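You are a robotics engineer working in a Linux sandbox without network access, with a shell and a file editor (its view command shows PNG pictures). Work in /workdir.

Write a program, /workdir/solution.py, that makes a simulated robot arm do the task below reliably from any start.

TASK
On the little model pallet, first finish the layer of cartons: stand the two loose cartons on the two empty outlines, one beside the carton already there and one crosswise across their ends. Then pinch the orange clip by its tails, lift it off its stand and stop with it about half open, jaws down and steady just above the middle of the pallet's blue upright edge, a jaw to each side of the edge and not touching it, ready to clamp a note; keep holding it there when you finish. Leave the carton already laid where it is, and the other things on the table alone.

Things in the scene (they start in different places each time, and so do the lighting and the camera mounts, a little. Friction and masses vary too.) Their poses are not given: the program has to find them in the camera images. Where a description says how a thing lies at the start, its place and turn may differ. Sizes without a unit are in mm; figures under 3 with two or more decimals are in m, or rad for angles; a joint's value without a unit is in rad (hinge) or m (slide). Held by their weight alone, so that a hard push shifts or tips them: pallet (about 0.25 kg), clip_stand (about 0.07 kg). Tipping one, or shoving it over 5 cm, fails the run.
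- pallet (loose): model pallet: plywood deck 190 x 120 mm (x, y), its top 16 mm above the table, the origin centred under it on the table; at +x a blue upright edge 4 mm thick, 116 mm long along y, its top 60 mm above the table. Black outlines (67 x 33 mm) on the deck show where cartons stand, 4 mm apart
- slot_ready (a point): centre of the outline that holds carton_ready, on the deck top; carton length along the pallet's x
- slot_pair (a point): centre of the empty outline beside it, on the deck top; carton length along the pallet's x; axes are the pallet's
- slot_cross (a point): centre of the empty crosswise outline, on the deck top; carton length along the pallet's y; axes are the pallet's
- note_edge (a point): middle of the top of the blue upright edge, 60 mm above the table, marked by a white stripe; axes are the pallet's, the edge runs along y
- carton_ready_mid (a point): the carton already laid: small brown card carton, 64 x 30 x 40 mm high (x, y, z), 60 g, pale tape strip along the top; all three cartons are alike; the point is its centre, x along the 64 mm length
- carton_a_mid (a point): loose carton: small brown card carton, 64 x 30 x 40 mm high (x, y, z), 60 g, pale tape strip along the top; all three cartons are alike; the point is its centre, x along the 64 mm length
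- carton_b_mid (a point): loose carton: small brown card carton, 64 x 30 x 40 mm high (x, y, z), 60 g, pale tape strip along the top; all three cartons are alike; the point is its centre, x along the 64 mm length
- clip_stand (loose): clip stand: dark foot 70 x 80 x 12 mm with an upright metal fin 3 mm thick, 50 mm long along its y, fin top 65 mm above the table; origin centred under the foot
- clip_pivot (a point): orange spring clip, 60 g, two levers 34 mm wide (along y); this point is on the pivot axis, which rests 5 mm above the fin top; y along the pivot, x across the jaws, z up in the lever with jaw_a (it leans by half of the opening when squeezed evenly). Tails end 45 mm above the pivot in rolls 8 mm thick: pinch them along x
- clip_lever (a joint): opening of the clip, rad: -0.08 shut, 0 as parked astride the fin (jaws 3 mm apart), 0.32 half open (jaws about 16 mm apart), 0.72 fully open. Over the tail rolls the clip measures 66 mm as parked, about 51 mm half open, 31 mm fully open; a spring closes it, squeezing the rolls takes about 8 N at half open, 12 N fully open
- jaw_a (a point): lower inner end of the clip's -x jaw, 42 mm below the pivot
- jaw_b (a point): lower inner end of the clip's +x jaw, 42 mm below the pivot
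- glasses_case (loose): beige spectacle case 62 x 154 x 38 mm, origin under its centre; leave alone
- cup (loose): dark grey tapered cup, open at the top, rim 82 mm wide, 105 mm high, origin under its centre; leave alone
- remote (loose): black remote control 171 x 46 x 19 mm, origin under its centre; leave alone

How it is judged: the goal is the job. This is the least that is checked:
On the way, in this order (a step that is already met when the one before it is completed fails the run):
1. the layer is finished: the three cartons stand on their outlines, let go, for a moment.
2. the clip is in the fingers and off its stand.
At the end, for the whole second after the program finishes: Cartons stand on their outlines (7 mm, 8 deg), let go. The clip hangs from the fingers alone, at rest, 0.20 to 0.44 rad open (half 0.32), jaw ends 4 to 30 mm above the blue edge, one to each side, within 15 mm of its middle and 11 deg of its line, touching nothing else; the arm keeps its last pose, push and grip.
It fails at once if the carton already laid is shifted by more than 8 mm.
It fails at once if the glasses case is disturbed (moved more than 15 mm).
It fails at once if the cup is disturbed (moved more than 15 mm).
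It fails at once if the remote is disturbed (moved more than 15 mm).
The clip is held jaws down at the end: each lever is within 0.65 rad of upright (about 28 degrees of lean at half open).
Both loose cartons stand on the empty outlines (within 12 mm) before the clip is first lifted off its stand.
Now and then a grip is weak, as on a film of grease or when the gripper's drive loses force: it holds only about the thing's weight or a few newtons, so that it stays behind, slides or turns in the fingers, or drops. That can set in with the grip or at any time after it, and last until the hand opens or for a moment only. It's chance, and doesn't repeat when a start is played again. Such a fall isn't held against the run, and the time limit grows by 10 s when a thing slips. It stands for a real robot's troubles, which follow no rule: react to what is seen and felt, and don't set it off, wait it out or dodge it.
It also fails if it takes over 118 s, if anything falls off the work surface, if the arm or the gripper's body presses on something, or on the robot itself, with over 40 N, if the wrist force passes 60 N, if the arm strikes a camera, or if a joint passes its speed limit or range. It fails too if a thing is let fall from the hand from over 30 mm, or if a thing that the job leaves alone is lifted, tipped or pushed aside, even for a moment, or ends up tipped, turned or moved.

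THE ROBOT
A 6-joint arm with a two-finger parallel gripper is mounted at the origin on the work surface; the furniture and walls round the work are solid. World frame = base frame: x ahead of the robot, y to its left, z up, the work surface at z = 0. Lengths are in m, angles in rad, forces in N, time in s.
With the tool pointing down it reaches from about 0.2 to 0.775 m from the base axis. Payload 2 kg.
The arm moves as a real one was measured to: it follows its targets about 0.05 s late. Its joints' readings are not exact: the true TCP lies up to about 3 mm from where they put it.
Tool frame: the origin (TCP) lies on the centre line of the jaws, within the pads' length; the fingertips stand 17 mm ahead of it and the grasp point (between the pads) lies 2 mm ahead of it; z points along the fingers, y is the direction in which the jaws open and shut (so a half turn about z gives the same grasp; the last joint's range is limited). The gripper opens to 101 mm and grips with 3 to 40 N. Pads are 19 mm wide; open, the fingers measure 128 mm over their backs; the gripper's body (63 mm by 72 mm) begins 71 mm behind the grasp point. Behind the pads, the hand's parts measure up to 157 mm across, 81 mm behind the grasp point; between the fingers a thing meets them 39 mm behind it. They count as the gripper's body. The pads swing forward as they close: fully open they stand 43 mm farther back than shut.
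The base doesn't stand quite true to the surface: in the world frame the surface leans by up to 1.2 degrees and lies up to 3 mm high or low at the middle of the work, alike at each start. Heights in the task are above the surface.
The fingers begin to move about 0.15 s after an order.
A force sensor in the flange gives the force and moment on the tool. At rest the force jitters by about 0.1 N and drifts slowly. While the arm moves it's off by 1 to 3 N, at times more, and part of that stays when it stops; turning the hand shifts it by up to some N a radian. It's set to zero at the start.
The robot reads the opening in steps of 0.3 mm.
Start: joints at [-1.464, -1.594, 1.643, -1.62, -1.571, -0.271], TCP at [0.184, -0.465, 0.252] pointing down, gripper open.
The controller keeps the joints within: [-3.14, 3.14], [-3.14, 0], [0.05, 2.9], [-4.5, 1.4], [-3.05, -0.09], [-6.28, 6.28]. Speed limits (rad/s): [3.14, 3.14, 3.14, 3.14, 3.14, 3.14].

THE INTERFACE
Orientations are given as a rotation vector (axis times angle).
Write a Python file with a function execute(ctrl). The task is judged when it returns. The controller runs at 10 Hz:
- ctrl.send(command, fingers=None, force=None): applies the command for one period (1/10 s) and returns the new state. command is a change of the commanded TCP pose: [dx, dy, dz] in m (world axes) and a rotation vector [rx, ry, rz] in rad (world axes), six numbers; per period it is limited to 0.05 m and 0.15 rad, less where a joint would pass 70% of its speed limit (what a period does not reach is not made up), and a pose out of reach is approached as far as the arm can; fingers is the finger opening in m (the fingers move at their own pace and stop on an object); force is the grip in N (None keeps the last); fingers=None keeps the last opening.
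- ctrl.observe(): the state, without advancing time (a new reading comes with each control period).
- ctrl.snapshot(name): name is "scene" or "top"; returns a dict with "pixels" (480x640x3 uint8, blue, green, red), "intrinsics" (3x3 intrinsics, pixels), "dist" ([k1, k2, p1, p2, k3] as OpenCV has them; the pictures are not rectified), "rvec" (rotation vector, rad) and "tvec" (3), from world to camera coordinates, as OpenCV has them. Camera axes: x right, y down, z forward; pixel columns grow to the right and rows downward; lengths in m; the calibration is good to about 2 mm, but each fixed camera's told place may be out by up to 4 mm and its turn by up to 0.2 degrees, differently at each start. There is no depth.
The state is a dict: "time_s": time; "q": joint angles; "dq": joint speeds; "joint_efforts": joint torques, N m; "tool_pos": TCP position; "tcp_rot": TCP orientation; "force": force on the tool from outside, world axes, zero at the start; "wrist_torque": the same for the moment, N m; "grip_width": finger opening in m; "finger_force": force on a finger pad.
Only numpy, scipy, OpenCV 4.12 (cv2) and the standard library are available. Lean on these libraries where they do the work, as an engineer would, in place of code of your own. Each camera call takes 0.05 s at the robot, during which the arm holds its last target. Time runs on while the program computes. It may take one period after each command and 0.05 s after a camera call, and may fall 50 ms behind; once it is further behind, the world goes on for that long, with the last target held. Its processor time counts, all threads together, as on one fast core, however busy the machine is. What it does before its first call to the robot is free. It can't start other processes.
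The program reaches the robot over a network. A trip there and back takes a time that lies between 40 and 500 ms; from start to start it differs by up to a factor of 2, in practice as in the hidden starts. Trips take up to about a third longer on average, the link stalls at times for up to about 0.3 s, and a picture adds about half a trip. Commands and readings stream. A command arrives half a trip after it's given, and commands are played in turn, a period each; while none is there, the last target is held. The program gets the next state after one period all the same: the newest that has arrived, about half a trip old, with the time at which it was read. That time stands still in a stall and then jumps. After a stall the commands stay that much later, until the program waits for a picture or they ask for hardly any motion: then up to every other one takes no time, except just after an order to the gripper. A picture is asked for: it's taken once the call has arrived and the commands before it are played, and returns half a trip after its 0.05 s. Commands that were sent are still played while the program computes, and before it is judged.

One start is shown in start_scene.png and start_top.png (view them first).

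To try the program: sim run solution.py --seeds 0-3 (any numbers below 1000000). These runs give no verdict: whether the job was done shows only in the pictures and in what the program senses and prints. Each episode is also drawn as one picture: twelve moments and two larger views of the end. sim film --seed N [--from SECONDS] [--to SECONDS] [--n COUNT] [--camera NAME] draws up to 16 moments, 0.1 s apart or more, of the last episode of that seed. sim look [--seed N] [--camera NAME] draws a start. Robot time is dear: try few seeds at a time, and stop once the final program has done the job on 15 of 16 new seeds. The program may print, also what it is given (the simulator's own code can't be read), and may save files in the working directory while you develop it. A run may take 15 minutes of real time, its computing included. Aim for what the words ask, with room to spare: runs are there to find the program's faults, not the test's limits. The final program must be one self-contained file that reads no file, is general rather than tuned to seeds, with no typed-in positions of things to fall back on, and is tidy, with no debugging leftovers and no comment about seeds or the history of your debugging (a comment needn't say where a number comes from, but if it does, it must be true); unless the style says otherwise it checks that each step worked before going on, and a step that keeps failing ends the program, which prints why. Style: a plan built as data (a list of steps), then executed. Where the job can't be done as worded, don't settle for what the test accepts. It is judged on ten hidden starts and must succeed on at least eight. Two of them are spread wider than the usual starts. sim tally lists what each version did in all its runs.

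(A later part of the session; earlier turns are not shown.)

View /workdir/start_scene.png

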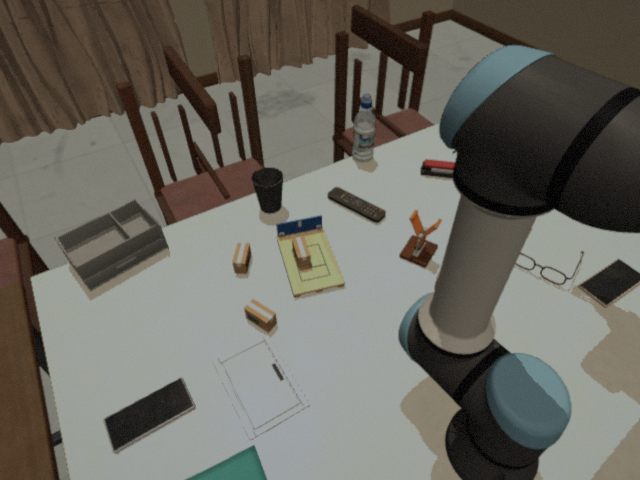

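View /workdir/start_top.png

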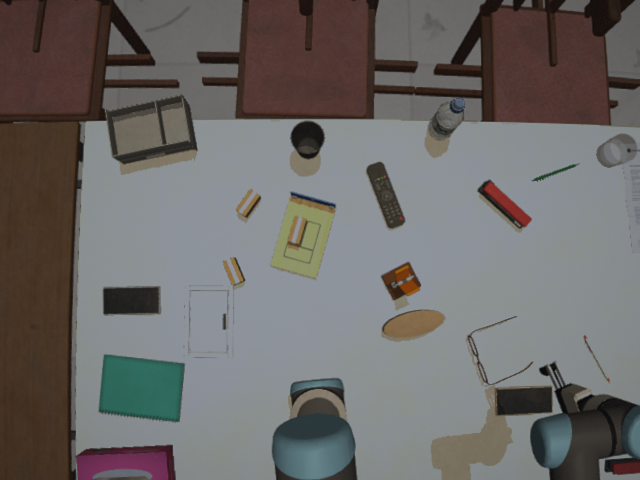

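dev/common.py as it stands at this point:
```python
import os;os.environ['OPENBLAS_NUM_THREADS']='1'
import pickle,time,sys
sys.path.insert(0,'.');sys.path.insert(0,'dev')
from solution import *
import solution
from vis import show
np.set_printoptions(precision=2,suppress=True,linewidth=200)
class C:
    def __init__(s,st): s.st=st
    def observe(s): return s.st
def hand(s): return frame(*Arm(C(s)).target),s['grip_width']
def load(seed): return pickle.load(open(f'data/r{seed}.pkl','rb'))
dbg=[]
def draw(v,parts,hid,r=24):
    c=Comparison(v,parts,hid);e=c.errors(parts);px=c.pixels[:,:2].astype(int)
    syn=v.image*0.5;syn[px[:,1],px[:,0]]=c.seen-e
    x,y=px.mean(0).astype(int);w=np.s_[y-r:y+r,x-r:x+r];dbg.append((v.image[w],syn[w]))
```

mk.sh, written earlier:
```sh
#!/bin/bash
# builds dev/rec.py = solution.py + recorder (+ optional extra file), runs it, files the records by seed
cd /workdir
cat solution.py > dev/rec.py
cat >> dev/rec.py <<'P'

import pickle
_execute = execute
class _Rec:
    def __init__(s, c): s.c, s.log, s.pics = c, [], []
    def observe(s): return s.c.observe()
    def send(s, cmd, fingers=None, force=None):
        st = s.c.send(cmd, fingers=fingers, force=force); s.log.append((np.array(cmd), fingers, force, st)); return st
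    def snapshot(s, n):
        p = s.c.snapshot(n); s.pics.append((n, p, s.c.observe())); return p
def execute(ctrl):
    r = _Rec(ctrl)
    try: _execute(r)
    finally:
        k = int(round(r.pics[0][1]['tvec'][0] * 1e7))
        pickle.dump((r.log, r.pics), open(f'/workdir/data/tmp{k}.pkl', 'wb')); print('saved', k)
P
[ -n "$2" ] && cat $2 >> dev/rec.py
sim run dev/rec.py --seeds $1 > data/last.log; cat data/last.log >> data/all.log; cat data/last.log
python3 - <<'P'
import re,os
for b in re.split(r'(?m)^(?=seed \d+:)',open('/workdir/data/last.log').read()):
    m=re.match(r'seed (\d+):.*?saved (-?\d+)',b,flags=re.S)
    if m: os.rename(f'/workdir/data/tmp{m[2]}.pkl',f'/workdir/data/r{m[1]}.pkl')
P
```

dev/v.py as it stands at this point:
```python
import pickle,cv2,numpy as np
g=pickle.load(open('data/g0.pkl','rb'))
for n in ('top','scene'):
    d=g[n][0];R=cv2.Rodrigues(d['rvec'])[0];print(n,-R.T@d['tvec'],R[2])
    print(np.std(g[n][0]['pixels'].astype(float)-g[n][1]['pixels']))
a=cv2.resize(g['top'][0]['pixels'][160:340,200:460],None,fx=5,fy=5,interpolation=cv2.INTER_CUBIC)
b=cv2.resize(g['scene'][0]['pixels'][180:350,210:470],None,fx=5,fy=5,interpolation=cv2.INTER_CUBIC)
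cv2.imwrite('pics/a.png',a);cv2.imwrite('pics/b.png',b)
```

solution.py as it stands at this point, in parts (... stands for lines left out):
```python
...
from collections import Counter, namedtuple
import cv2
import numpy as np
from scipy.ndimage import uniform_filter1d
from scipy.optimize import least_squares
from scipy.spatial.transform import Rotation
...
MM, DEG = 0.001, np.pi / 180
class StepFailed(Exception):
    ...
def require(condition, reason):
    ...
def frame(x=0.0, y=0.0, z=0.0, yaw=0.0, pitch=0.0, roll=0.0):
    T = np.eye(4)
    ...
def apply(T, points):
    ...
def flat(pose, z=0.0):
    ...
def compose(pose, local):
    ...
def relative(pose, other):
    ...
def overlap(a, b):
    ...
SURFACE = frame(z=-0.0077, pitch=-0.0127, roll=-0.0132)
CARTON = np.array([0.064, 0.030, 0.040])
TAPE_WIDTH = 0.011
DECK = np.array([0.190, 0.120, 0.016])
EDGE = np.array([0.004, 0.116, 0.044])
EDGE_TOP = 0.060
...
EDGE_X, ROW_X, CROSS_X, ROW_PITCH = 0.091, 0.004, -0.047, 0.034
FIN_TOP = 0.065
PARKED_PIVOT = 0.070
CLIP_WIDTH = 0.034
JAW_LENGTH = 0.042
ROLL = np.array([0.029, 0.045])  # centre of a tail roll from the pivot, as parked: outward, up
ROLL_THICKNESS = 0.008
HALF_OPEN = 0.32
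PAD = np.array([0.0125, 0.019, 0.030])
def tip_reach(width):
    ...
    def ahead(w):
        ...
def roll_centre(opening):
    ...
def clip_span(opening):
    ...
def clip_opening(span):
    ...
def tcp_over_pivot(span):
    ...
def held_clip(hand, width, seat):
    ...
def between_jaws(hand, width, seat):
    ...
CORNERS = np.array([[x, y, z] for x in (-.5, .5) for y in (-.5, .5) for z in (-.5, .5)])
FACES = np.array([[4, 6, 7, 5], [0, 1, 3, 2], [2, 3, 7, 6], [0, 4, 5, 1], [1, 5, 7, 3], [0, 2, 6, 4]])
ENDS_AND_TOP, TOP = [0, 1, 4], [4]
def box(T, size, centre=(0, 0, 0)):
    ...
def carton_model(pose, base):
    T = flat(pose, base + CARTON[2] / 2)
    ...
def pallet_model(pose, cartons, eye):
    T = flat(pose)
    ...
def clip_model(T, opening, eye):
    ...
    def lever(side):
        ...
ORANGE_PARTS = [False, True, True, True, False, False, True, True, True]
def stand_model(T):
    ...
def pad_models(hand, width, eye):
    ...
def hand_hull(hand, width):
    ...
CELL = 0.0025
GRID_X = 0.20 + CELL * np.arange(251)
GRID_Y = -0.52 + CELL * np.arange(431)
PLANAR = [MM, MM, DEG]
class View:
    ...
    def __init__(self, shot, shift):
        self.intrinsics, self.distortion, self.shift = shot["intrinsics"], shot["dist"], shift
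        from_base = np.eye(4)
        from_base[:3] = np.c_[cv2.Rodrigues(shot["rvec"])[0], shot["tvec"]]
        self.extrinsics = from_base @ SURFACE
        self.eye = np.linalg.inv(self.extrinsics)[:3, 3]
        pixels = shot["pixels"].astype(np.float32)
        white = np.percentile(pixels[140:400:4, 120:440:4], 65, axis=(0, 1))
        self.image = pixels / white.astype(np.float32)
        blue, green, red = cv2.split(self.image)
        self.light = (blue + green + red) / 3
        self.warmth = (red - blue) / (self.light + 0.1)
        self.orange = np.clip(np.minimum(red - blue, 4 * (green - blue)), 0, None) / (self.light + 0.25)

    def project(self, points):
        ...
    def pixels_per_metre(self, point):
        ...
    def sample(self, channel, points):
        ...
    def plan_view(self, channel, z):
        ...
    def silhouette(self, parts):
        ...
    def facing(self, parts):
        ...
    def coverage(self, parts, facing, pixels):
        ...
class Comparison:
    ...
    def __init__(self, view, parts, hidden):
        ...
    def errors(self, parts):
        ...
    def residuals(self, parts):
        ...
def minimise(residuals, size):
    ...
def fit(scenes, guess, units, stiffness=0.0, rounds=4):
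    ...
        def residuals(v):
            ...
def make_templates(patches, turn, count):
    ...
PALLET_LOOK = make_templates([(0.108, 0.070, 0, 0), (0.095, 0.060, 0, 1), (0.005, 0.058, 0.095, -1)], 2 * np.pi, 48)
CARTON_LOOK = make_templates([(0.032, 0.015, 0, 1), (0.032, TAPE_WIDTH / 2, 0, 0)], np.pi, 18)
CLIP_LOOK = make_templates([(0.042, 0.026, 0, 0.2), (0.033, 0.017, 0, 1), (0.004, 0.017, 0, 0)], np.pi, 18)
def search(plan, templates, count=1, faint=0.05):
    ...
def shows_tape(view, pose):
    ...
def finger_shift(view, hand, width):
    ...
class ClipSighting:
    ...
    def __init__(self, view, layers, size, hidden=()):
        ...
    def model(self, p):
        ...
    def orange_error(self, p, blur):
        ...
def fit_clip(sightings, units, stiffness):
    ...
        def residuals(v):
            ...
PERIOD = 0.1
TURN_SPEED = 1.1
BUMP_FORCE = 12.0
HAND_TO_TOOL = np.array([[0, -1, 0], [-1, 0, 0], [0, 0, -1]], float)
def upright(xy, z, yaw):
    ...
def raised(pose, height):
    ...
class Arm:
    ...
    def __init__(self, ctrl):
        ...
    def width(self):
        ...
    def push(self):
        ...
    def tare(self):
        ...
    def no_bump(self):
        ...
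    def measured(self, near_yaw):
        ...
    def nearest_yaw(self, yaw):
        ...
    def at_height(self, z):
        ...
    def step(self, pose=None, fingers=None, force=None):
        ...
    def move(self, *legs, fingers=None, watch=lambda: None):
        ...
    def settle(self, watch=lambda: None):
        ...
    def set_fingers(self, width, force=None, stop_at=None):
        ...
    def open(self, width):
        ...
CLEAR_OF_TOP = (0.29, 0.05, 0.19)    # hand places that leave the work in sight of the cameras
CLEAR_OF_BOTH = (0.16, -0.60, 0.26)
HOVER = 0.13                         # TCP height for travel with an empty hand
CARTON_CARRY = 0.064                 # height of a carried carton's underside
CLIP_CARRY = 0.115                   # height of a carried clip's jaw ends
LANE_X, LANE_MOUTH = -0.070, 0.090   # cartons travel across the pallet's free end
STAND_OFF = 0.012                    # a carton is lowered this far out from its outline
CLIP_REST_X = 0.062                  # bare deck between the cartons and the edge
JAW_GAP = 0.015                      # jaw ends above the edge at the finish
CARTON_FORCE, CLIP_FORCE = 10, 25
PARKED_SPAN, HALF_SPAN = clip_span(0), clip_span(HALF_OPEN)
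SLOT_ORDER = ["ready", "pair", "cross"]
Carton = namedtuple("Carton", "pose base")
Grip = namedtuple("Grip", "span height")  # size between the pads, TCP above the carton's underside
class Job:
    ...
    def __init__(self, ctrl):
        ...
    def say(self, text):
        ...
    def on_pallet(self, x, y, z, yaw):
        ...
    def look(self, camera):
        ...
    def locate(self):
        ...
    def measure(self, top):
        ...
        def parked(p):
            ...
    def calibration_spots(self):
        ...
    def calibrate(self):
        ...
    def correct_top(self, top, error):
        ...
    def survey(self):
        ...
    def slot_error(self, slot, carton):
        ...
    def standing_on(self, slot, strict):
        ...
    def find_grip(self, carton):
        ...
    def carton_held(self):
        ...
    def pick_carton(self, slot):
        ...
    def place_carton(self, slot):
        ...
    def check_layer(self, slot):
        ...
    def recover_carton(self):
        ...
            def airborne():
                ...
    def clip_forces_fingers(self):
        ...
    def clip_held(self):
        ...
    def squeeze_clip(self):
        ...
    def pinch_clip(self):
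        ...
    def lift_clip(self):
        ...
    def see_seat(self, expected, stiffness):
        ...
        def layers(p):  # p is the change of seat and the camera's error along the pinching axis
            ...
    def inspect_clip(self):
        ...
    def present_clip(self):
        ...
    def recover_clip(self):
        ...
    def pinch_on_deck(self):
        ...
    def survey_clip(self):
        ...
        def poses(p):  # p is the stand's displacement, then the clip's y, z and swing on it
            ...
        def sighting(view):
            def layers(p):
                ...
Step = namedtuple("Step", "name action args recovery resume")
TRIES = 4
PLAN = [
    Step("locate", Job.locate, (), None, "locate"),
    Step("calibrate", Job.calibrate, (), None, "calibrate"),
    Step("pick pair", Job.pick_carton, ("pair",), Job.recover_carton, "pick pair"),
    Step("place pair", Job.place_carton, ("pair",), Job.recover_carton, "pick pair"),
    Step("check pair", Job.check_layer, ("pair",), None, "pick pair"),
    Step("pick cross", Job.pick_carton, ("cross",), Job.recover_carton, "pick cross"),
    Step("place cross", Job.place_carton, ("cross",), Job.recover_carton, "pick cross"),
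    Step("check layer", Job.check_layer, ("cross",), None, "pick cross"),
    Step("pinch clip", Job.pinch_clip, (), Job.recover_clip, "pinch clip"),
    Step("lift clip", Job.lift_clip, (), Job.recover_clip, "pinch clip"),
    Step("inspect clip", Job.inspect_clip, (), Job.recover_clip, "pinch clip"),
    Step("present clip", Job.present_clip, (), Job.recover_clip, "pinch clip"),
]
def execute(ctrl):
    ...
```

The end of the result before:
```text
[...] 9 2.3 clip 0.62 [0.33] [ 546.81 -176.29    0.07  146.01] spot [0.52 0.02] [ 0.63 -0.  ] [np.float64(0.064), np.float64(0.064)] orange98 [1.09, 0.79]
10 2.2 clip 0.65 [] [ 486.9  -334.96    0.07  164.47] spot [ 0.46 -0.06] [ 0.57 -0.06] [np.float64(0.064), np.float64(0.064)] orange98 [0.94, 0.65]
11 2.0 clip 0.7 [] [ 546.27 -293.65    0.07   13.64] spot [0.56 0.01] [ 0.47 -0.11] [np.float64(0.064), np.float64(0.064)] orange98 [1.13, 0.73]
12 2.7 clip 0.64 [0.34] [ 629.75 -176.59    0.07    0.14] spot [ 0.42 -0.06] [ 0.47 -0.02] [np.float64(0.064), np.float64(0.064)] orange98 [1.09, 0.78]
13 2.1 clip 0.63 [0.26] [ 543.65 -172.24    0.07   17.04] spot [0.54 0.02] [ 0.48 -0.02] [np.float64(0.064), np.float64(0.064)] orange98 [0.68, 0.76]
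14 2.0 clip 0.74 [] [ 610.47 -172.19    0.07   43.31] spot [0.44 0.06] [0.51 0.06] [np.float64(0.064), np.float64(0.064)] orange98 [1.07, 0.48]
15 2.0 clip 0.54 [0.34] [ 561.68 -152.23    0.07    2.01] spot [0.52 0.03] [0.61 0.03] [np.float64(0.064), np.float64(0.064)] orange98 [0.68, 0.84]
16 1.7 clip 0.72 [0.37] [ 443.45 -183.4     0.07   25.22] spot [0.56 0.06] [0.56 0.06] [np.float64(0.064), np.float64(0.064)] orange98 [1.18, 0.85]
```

```bash
cd /workdir; dev/mk.sh 10-15 | grep -v -E "drawn|saved|printed"
```

```text
seed 10: ran (54.44 s, 5.59 s of it while the program computed)
  peaks (forces smoothed over 0.04 s; joint_speed as a share of its limit): {'wrist_N': 6.57, 'joint_speed': 0.57}
      7.4 s  top camera corrected by [2.3 0.6] mm
     22.5 s  top camera corrected by [-1.   0.2] mm
     22.5 s  ready carton is off its outline by [-0.5 -1.3 -0.3] (mm, mm, deg)
     22.5 s  pair carton is off its outline by [-1.1 -0.6 -0.1] (mm, mm, deg)
     38.2 s  top camera corrected by [-0.1 -0.2] mm
     38.2 s  ready carton is off its outline by [-0.1 -1.8 -0.2] (mm, mm, deg)
     38.2 s  pair carton is off its outline by [-1.  -1.1  0.1] (mm, mm, deg)
     38.2 s  cross carton is off its outline by [-1.   1.9  0.2] (mm, mm, deg)
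     49.3 s  seat [ 0.1 -0.7 -0.1 -1.5  0.5] 0.059
     52.3 s  seat [-0.7  1.1 -0.5  1.1  0.4] 0.022
     52.7 s  jaws at [ 0.7  1.  16.1] mm from the edge's middle, 0.31 rad open
     52.7 s  the job is done
seed 11: ran (52.76 s, 4.79 s of it while the program computed)
  peaks (forces smoothed over 0.04 s; joint_speed as a share of its limit): {'wrist_N': 8.21, 'joint_speed': 0.6}
      7.5 s  top camera corrected by [-4.2 -3.1] mm
     21.8 s  top camera corrected by [-0.8  0.2] mm
     21.8 s  ready carton is off its outline by [ 0.5  0.3 -0.6] (mm, mm, deg)
     21.8 s  pair carton is off its outline by [-0.  -0.6 -0.1] (mm, mm, deg)
     37.5 s  top camera corrected by [0.2 0.8] mm
     37.5 s  ready carton is off its outline by [ 0.8  0.5 -0.6] (mm, mm, deg)
     37.5 s  pair carton is off its outline by [ 0.3 -0.5 -0.2] (mm, mm, deg)
     37.5 s  cross carton is off its outline by [1.1 0.5 0. ] (mm, mm, deg)
     47.9 s  seat [ 0.6  0.9  0.3  2.2 -0. ] 0.095
     50.7 s  seat [-2.  -1.7 -0.  -0.8  1.1] 0.026
     51.0 s  jaws at [ 0.  -3.3 13.3] mm from the edge's middle, 0.31 rad open
     51.0 s  the job is done
seed 12: ran (50.17 s, 5.07 s of it while the program computed)
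  peaks (forces smoothed over 0.04 s; joint_speed as a share of its limit): {'wrist_N': 6.58, 'joint_speed': 0.57}
      6.4 s  top camera corrected by [1.5 1.5] mm
     20.7 s  top camera corrected by [-0.5  0.1] mm
     20.7 s  ready carton is off its outline by [-0.5 -0.7 -0.8] (mm, mm, deg)
     20.7 s  pair carton is off its outline by [-0.5 -0.7  0. ] (mm, mm, deg)
     35.7 s  top camera corrected by [0.  0.2] mm
     35.7 s  ready carton is off its outline by [-0.3 -0.6 -0.7] (mm, mm, deg)
     35.7 s  pair carton is off its outline by [-0.3 -0.7  0. ] (mm, mm, deg)
     35.7 s  cross carton is off its outline by [0.3 1.5 0.1] (mm, mm, deg)
     45.4 s  seat [ 0.  -0.8  0.2  2.7  0.1] 0.251
     48.2 s  seat [-0.4  3.1  0.1 -1.6  1. ] 0.120
     48.5 s  jaws at [-0.2 -2.9 18. ] mm from the edge's middle, 0.31 rad open
     48.5 s  the job is done
seed 13: ran (59.46 s, 5.63 s of it while the program computed)
  peaks (forces smoothed over 0.04 s; joint_speed as a share of its limit): {'wrist_N': 21.29, 'joint_speed': 0.4}
      6.8 s  top camera corrected by [ 3.9 -1. ] mm
     16.5 s  'place pair' failed: the hand or its load met something
     31.0 s  top camera corrected by [-0.3  0. ] mm
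     31.0 s  ready carton is off its outline by [ 0.4  0.3 -1.2] (mm, mm, deg)
     31.0 s  pair carton is off its outline by [-0.4 -0.1 -0.6] (mm, mm, deg)
     45.5 s  top camera corrected by [0.  0.2] mm
     45.5 s  ready carton is off its outline by [ 0.8  0.3 -1.1] (mm, mm, deg)
     45.5 s  pair carton is off its outline by [-0.1  0.  -0.6] (mm, mm, deg)
     45.5 s  cross carton is off its outline by [ 0.4  1.7 -0.6] (mm, mm, deg)
     54.7 s  seat [ 0.1  2.1 -0.5 -0.5 -0.5] 0.067
     57.5 s  seat [-0.9 -2.5 -0.2  0.7  1.5] 0.029
     57.8 s  jaws at [ 0.4  0.2 12.5] mm from the edge's middle, 0.31 rad open
     57.8 s  the job is done
seed 14: ran (47.77 s, 4.08 s of it while the program computed)
  peaks (forces smoothed over 0.04 s; joint_speed as a share of its limit): {'wrist_N': 6.48, 'joint_speed': 0.49}
      6.0 s  top camera corrected by [-0.1  3.6] mm
     19.4 s  top camera corrected by [-0.3  0.1] mm
     19.4 s  ready carton is off its outline by [ 0.2 -0.6  0.2] (mm, mm, deg)
     19.4 s  pair carton is off its outline by [-0.7 -1.  -0.3] (mm, mm, deg)
     32.7 s  top camera corrected by [0.  0.1] mm
     32.7 s  ready carton is off its outline by [-0.1 -0.8  0.3] (mm, mm, deg)
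     32.7 s  pair carton is off its outline by [-0.7 -1.3 -0.1] (mm, mm, deg)
     32.7 s  cross carton is off its outline by [-0.4  1.1  0.3] (mm, mm, deg)
     42.0 s  seat [0.1 1.  0.5 0.  1.1] 0.080
     45.8 s  seat [ 1.3  2.3  0.2 -0.4  0.6] 0.041
     46.1 s  jaws at [-0.3  0.8 17.3] mm from the edge's middle, 0.31 rad open
     46.1 s  the job is done
seed 15: ran (51.61 s, 5.8 s of it while the program computed)
  peaks (forces smoothed over 0.04 s; joint_speed as a share of its limit): {'wrist_N': 9.89, 'joint_speed': 0.46}
      7.4 s  top camera corrected by [0.8 0.8] mm
     21.9 s  top camera corrected by [-0.8 -0.2] mm
     21.9 s  ready carton is off its outline by [-0.8 -0.7 -0.7] (mm, mm, deg)
     21.9 s  pair carton is off its outline by [-0.8 -0.9  0. ] (mm, mm, deg)
     36.5 s  top camera corrected by [-0.1  0.5] mm
     36.5 s  ready carton is off its outline by [-0.3 -0.9 -0.7] (mm, mm, deg)
     36.5 s  pair carton is off its outline by [-0.2 -1.1  0.2] (mm, mm, deg)
     36.5 s  cross carton is off its outline by [0.4 0.1 0. ] (mm, mm, deg)
     47.1 s  seat [ 0.1 -1.4  0.4  2.4  0.8] 0.009
     49.7 s  seat [-0.2  0.1  1.1 -1.2  0.4] 0.006
     49.9 s  jaws at [ 1.8  2.1 15. ] mm from the edge's middle, 0.31 rad open
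     49.9 s  the job is done
6 run
```

```bash
cd /workdir; sed -i 's/np.clip(np.minimum(red - blue, 4 \* (green - blue)), 0, None) \/ (self.light + 0.25)/np.min([red - blue, 4 * (green - blue), 1.7 * (red - green)], axis=0).clip(0) \/ (self.light + 0.25)/' solution.py; cat > dev/t10.py <<'E'
from common import *
ims=[]
for seed in map(int,sys.argv[1:]):
    log,pics=load(seed)
    n,p,s=pics[3];sh=finger_shift(View(p,np.zeros(2)),*hand(s));row=[]
    for n,p,s in pics[-2:]:
        view=View(p,sh);H,width=hand(s)
        def layers(p):
            seen = H @ frame(x=p[4]); far, near = pad_models(seen, width, view.eye)
            return [far], clip_model(*held_clip(seen, width, p[:4]), view.eye), [near]
        S=ClipSighting(view,layers,5,hand_hull(H,width));q,m=fit_clip([S],[MM,MM,DEG,DEG,MM],[.2,.03,.02,.1,.15]);print(seed,q/[MM,MM,DEG,DEG,MM],round(m,3),S.orange.sum().round())
        px=S.pixels.astype(int);im=view.image[px[:,1],px[:,0]].reshape(*S.orange.shape,3)
        row+=[im*.85,np.dstack([S.orange]*3),np.dstack([.5+.5*S.orange_error(q,.3).reshape(S.orange.shape)]*3)]
    ims.append(np.hstack(row))
cv2.imwrite('pics/a.png',cv2.resize(np.clip(np.vstack(ims)*255,0,255).astype(np.uint8),None,fx=4,fy=4,interpolation=0))
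E
python3 dev/t10.py 10 11 12 13 14 15; cat > dev/lg.py <<'E'
from common import *
log,pics=load(sys.argv[1])
for c,f,fo,s in log:
    if float(sys.argv[2])<s['time_s']<float(sys.argv[3]): print(round(s['time_s'],2),f and round(f,4),round(s['grip_width'],4),round(s['finger_force'],1),(s['tool_pos']*1e3).round(1),s['force'].round(1))
E
python3 dev/lg.py 13 11 17.8
```

View /workdir/pics/a.png

```text
10 [ 0.06 -0.8  -0.16 -1.67  0.5 ] 0.059 251.0
10 [-0.81 -3.42 -3.79 -1.21  0.22] 0.021 362.0
11 [ 0.63  0.95  0.3   2.11 -0.02] 0.095 239.0
11 [-1.28 -2.87 -1.87  0.3   1.09] 0.025 378.0
12 [ 0.06 -0.35  0.33  2.98  0.18] 0.25 302.0
12 [-0.   -2.87 -3.45 -0.9   1.14] 0.115 443.0
13 [ 0.13  2.14 -0.52 -0.48 -0.52] 0.067 263.0
13 [-0.84 -1.67 -1.71 -0.12  1.44] 0.029 427.0
14 [0.01 1.01 0.57 0.24 1.05] 0.08 245.0
14 [ 0.57 -3.86 -3.94 -1.16  0.81] 0.032 362.0
15 [ 0.04 -1.24  0.45  2.38  0.77] 0.009 310.0
15 [ 0.43 -2.06  2.44  1.1   0.53] 0.005 468.0
11.08 None 0.0731 0.0 [487.7 308.7  12.8] [ 1.8 -1.6  0.2]
11.18 None 0.0638 11.8 [487.8 308.7  12.9] [ 1.9 -2.1 -0.5]
11.28 None 0.0638 11.9 [487.8 308.7  12.9] [ 2.  -2.   1.3]
11.38 None 0.0638 11.9 [487.8 308.7  12.9] [ 1.9 -1.9  0.9]
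11.45 None 0.0638 11.9 [487.8 308.7  12.9] [ 1.7 -2.   1.1]
11.55 None 0.0638 11.9 [487.8 308.7  12.9] [ 1.3 -2.1  1.2]
11.62 None 0.0638 11.9 [487.8 308.7  12.9] [ 1.4 -1.8  1.3]
11.78 None 0.0638 11.7 [487.6 308.7  13.1] [ 1.2 -2.2 -0.2]
11.88 None 0.0638 11.7 [487.5 308.7  14.9] [ 2.2 -2.6 -1.2]
11.96 None 0.0638 11.7 [487.4 308.7  18.2] [ 1.9 -2.8 -1.7]
12.06 None 0.0638 11.7 [487.4 308.8  26. ] [ 1.8 -2.5 -1.7]
12.19 None 0.0638 11.7 [487.3 309.   40.5] [ 2.1 -1.9 -0.7]
12.27 None 0.0638 11.7 [487.2 309.2  49.4] [ 1.8 -2.8 -0.6]
12.38 None 0.0638 11.7 [487.1 309.4  61.2] [ 1.3 -2.2 -0.6]
12.49 None 0.0638 11.7 [487.1 309.5  70.6] [ 2.6 -1.8 -0.1]
12.59 None 0.0638 11.7 [487.  309.6  75. ] [ 2.1 -1.9 -0.6]
12.68 None 0.0638 11.7 [486.9 309.6  76.4] [ 2.1 -1.9 -0.5]
12.78 None 0.0638 11.7 [486.8 309.1  76.8] [ 2.2 -1.3 -0.8]
12.88 None 0.0638 11.7 [485.8 306.3  76.7] [ 2.4 -1.1 -0.2]
12.97 None 0.0638 11.7 [483.6 299.   76.8] [ 2.4  0.6 -0. ]
13.09 None 0.0638 11.7 [478.8 282.8  76.9] [ 3.  -2.4  0.3]
13.17 None 0.0638 11.7 [474.9 269.8  77.1] [ 2.  -1.9 -0.4]
13.28 None 0.0638 11.7 [468.1 247.5  77.3] [ 2.5 -1.7  0.2]
13.38 None 0.0638 11.7 [462.8 229.9  77.5] [ 1.9 -1.   0.8]
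13.47 None 0.0638 11.7 [457.1 210.8  77.7] [ 1.7 -2.3 -1.2]
13.51 None 0.0638 11.7 [455.1 204.4  77.8] [ 1.6 -2.8 -0.4]
13.51 None 0.0638 11.7 [455.1 204.4  77.8] [ 1.6 -2.8 -0.4]
13.75 None 0.0638 11.7 [441.1 158.2  78.2] [ 4.3 -0.5 -0.1]
13.85 None 0.0638 3.6 [435.5 139.7  78.3] [ 3.9 -5.7  0.1]
13.97 None 0.0635 17.0 [432.6 129.4  78.5] [ 3.8 -0.8  0.6]
14.08 None 0.0635 17.0 [426.4 108.7  78.6] [ 2.7 -1.2 -0.3]
14.18 None 0.0635 17.0 [421.4  89.4  78.8] [ 3.5 -0.3 -0.4]
14.28 None 0.0635 17.0 [417.3  69.9  79. ] [ 3.6 -0.5 -1.7]
14.38 None 0.0635 17.0 [414.1  51.8  79.2] [ 5.1 -0.9 -0.4]
14.46 None 0.0635 17.0 [411.6  35.4  79.4] [ 3.9 -1.7 -0.3]
14.55 None 0.0635 17.0 [409.   17.3  79.6] [ 4.6 -0.4 -1.4]
14.64 None 0.0635 17.0 [407.3  -0.2  79.9] [ 3.4 -2.1 -0.6]
14.74 None 0.0635 17.0 [408.5 -16.8  80. ] [ 2.5 -1.7  0.2]
14.82 None 0.0635 17.0 [413.1 -26.7  80.3] [ 1.3 -2.8 -0.3]
14.97 None 0.0635 17.0 [434.2 -38.5  80.8] [ 4.  -1.4 -0.3]
15.07 None 0.0635 17.0 [450.4 -41.8  81. ] [ 2.9 -2.1  0.2]
15.19 None 0.0635 17.0 [465.1 -43.9  81.1] [ 2.5 -1.7 -0.9]
15.28 None 0.0635 17.0 [471.4 -44.8  81.1] [ 3.7 -1.9 -0.3]
15.38 None 0.0635 17.0 [474.1 -45.1  81.2] [ 3.3 -1.4 -0.1]
15.47 None 0.0635 17.0 [474.6 -45.2  80.9] [ 3.6 -1.2 -0.1]
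15.58 None 0.0635 17.0 [474.7 -45.2  79.1] [ 3.5 -1.4 -0.4]
15.68 None 0.0635 17.0 [474.7 -45.3  75.6] [ 3.3 -1.1  0.4]
15.78 None 0.0635 17.0 [474.8 -45.4  69.6] [ 4.1 -1.6  0.5]
15.79 None 0.0635 17.0 [474.8 -45.4  68.4] [ 4.2 -1.2  0. ]
15.89 None 0.0635 17.0 [474.9 -45.5  61. ] [ 3.6 -1.4 -0.2]
16.06 None 0.0635 17.0 [474.9 -45.6  50.1] [ 3.7 -0.9 -0.2]
16.16 None 0.0635 17.0 [475.  -45.7  45.5] [ 4.1 -1.9 -0.3]
16.28 None 0.0635 17.0 [475.  -45.7  41.2] [ 3.  -1.7 -0.8]
16.38 None 0.0635 17.0 [475.1 -45.7  38.8] [ 3.7 -0.9  0.2]
16.47 None 0.0638 13.9 [475.2 -45.9  37.2] [-0.4 -0.2 15.4]
16.58 0.076 0.0638 11.4 [475.7 -46.   36.6] [-1.4  0.1 20.5]
16.68 None 0.0638 11.1 [475.8 -46.1  36.3] [-1.3  0.2 21.1]
16.78 None 0.0638 11.1 [475.8 -46.1  36.3] [-1.2  0.3 19.8]
16.89 None 0.0638 11.1 [475.8 -46.1  36.3] [-1.3  0.5 20. ]
16.98 None 0.0638 11.0 [475.8 -46.1  36.3] [-1.   0.1 20.2]
17.06 None 0.0651 0.0 [475.8 -46.1  36.2] [ 3.5 -0.6  0.7]
17.16 None 0.0756 0.0 [475.2 -45.8  35.4] [ 3.7 -1.   0.5]
17.26 None 0.0759 0.0 [475.2 -45.8  35.3] [ 3.7 -1.   0.7]
17.39 None 0.0759 0.0 [475.2 -45.8  35.3] [ 3.8 -1.   0.8]
17.48 None 0.0759 0.0 [475.2 -45.8  35.3] [ 3.9 -0.7  0.7]
17.58 None 0.0759 0.0 [475.2 -45.8  35.3] [ 3.7 -0.7  0.4]
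17.65 None 0.0759 0.0 [475.1 -45.8  35.3] [ 3.5 -0.9  0.4]
17.73 None 0.0759 0.0 [475.1 -45.8  36.3] [ 3.8 -1.4  0.1]
```

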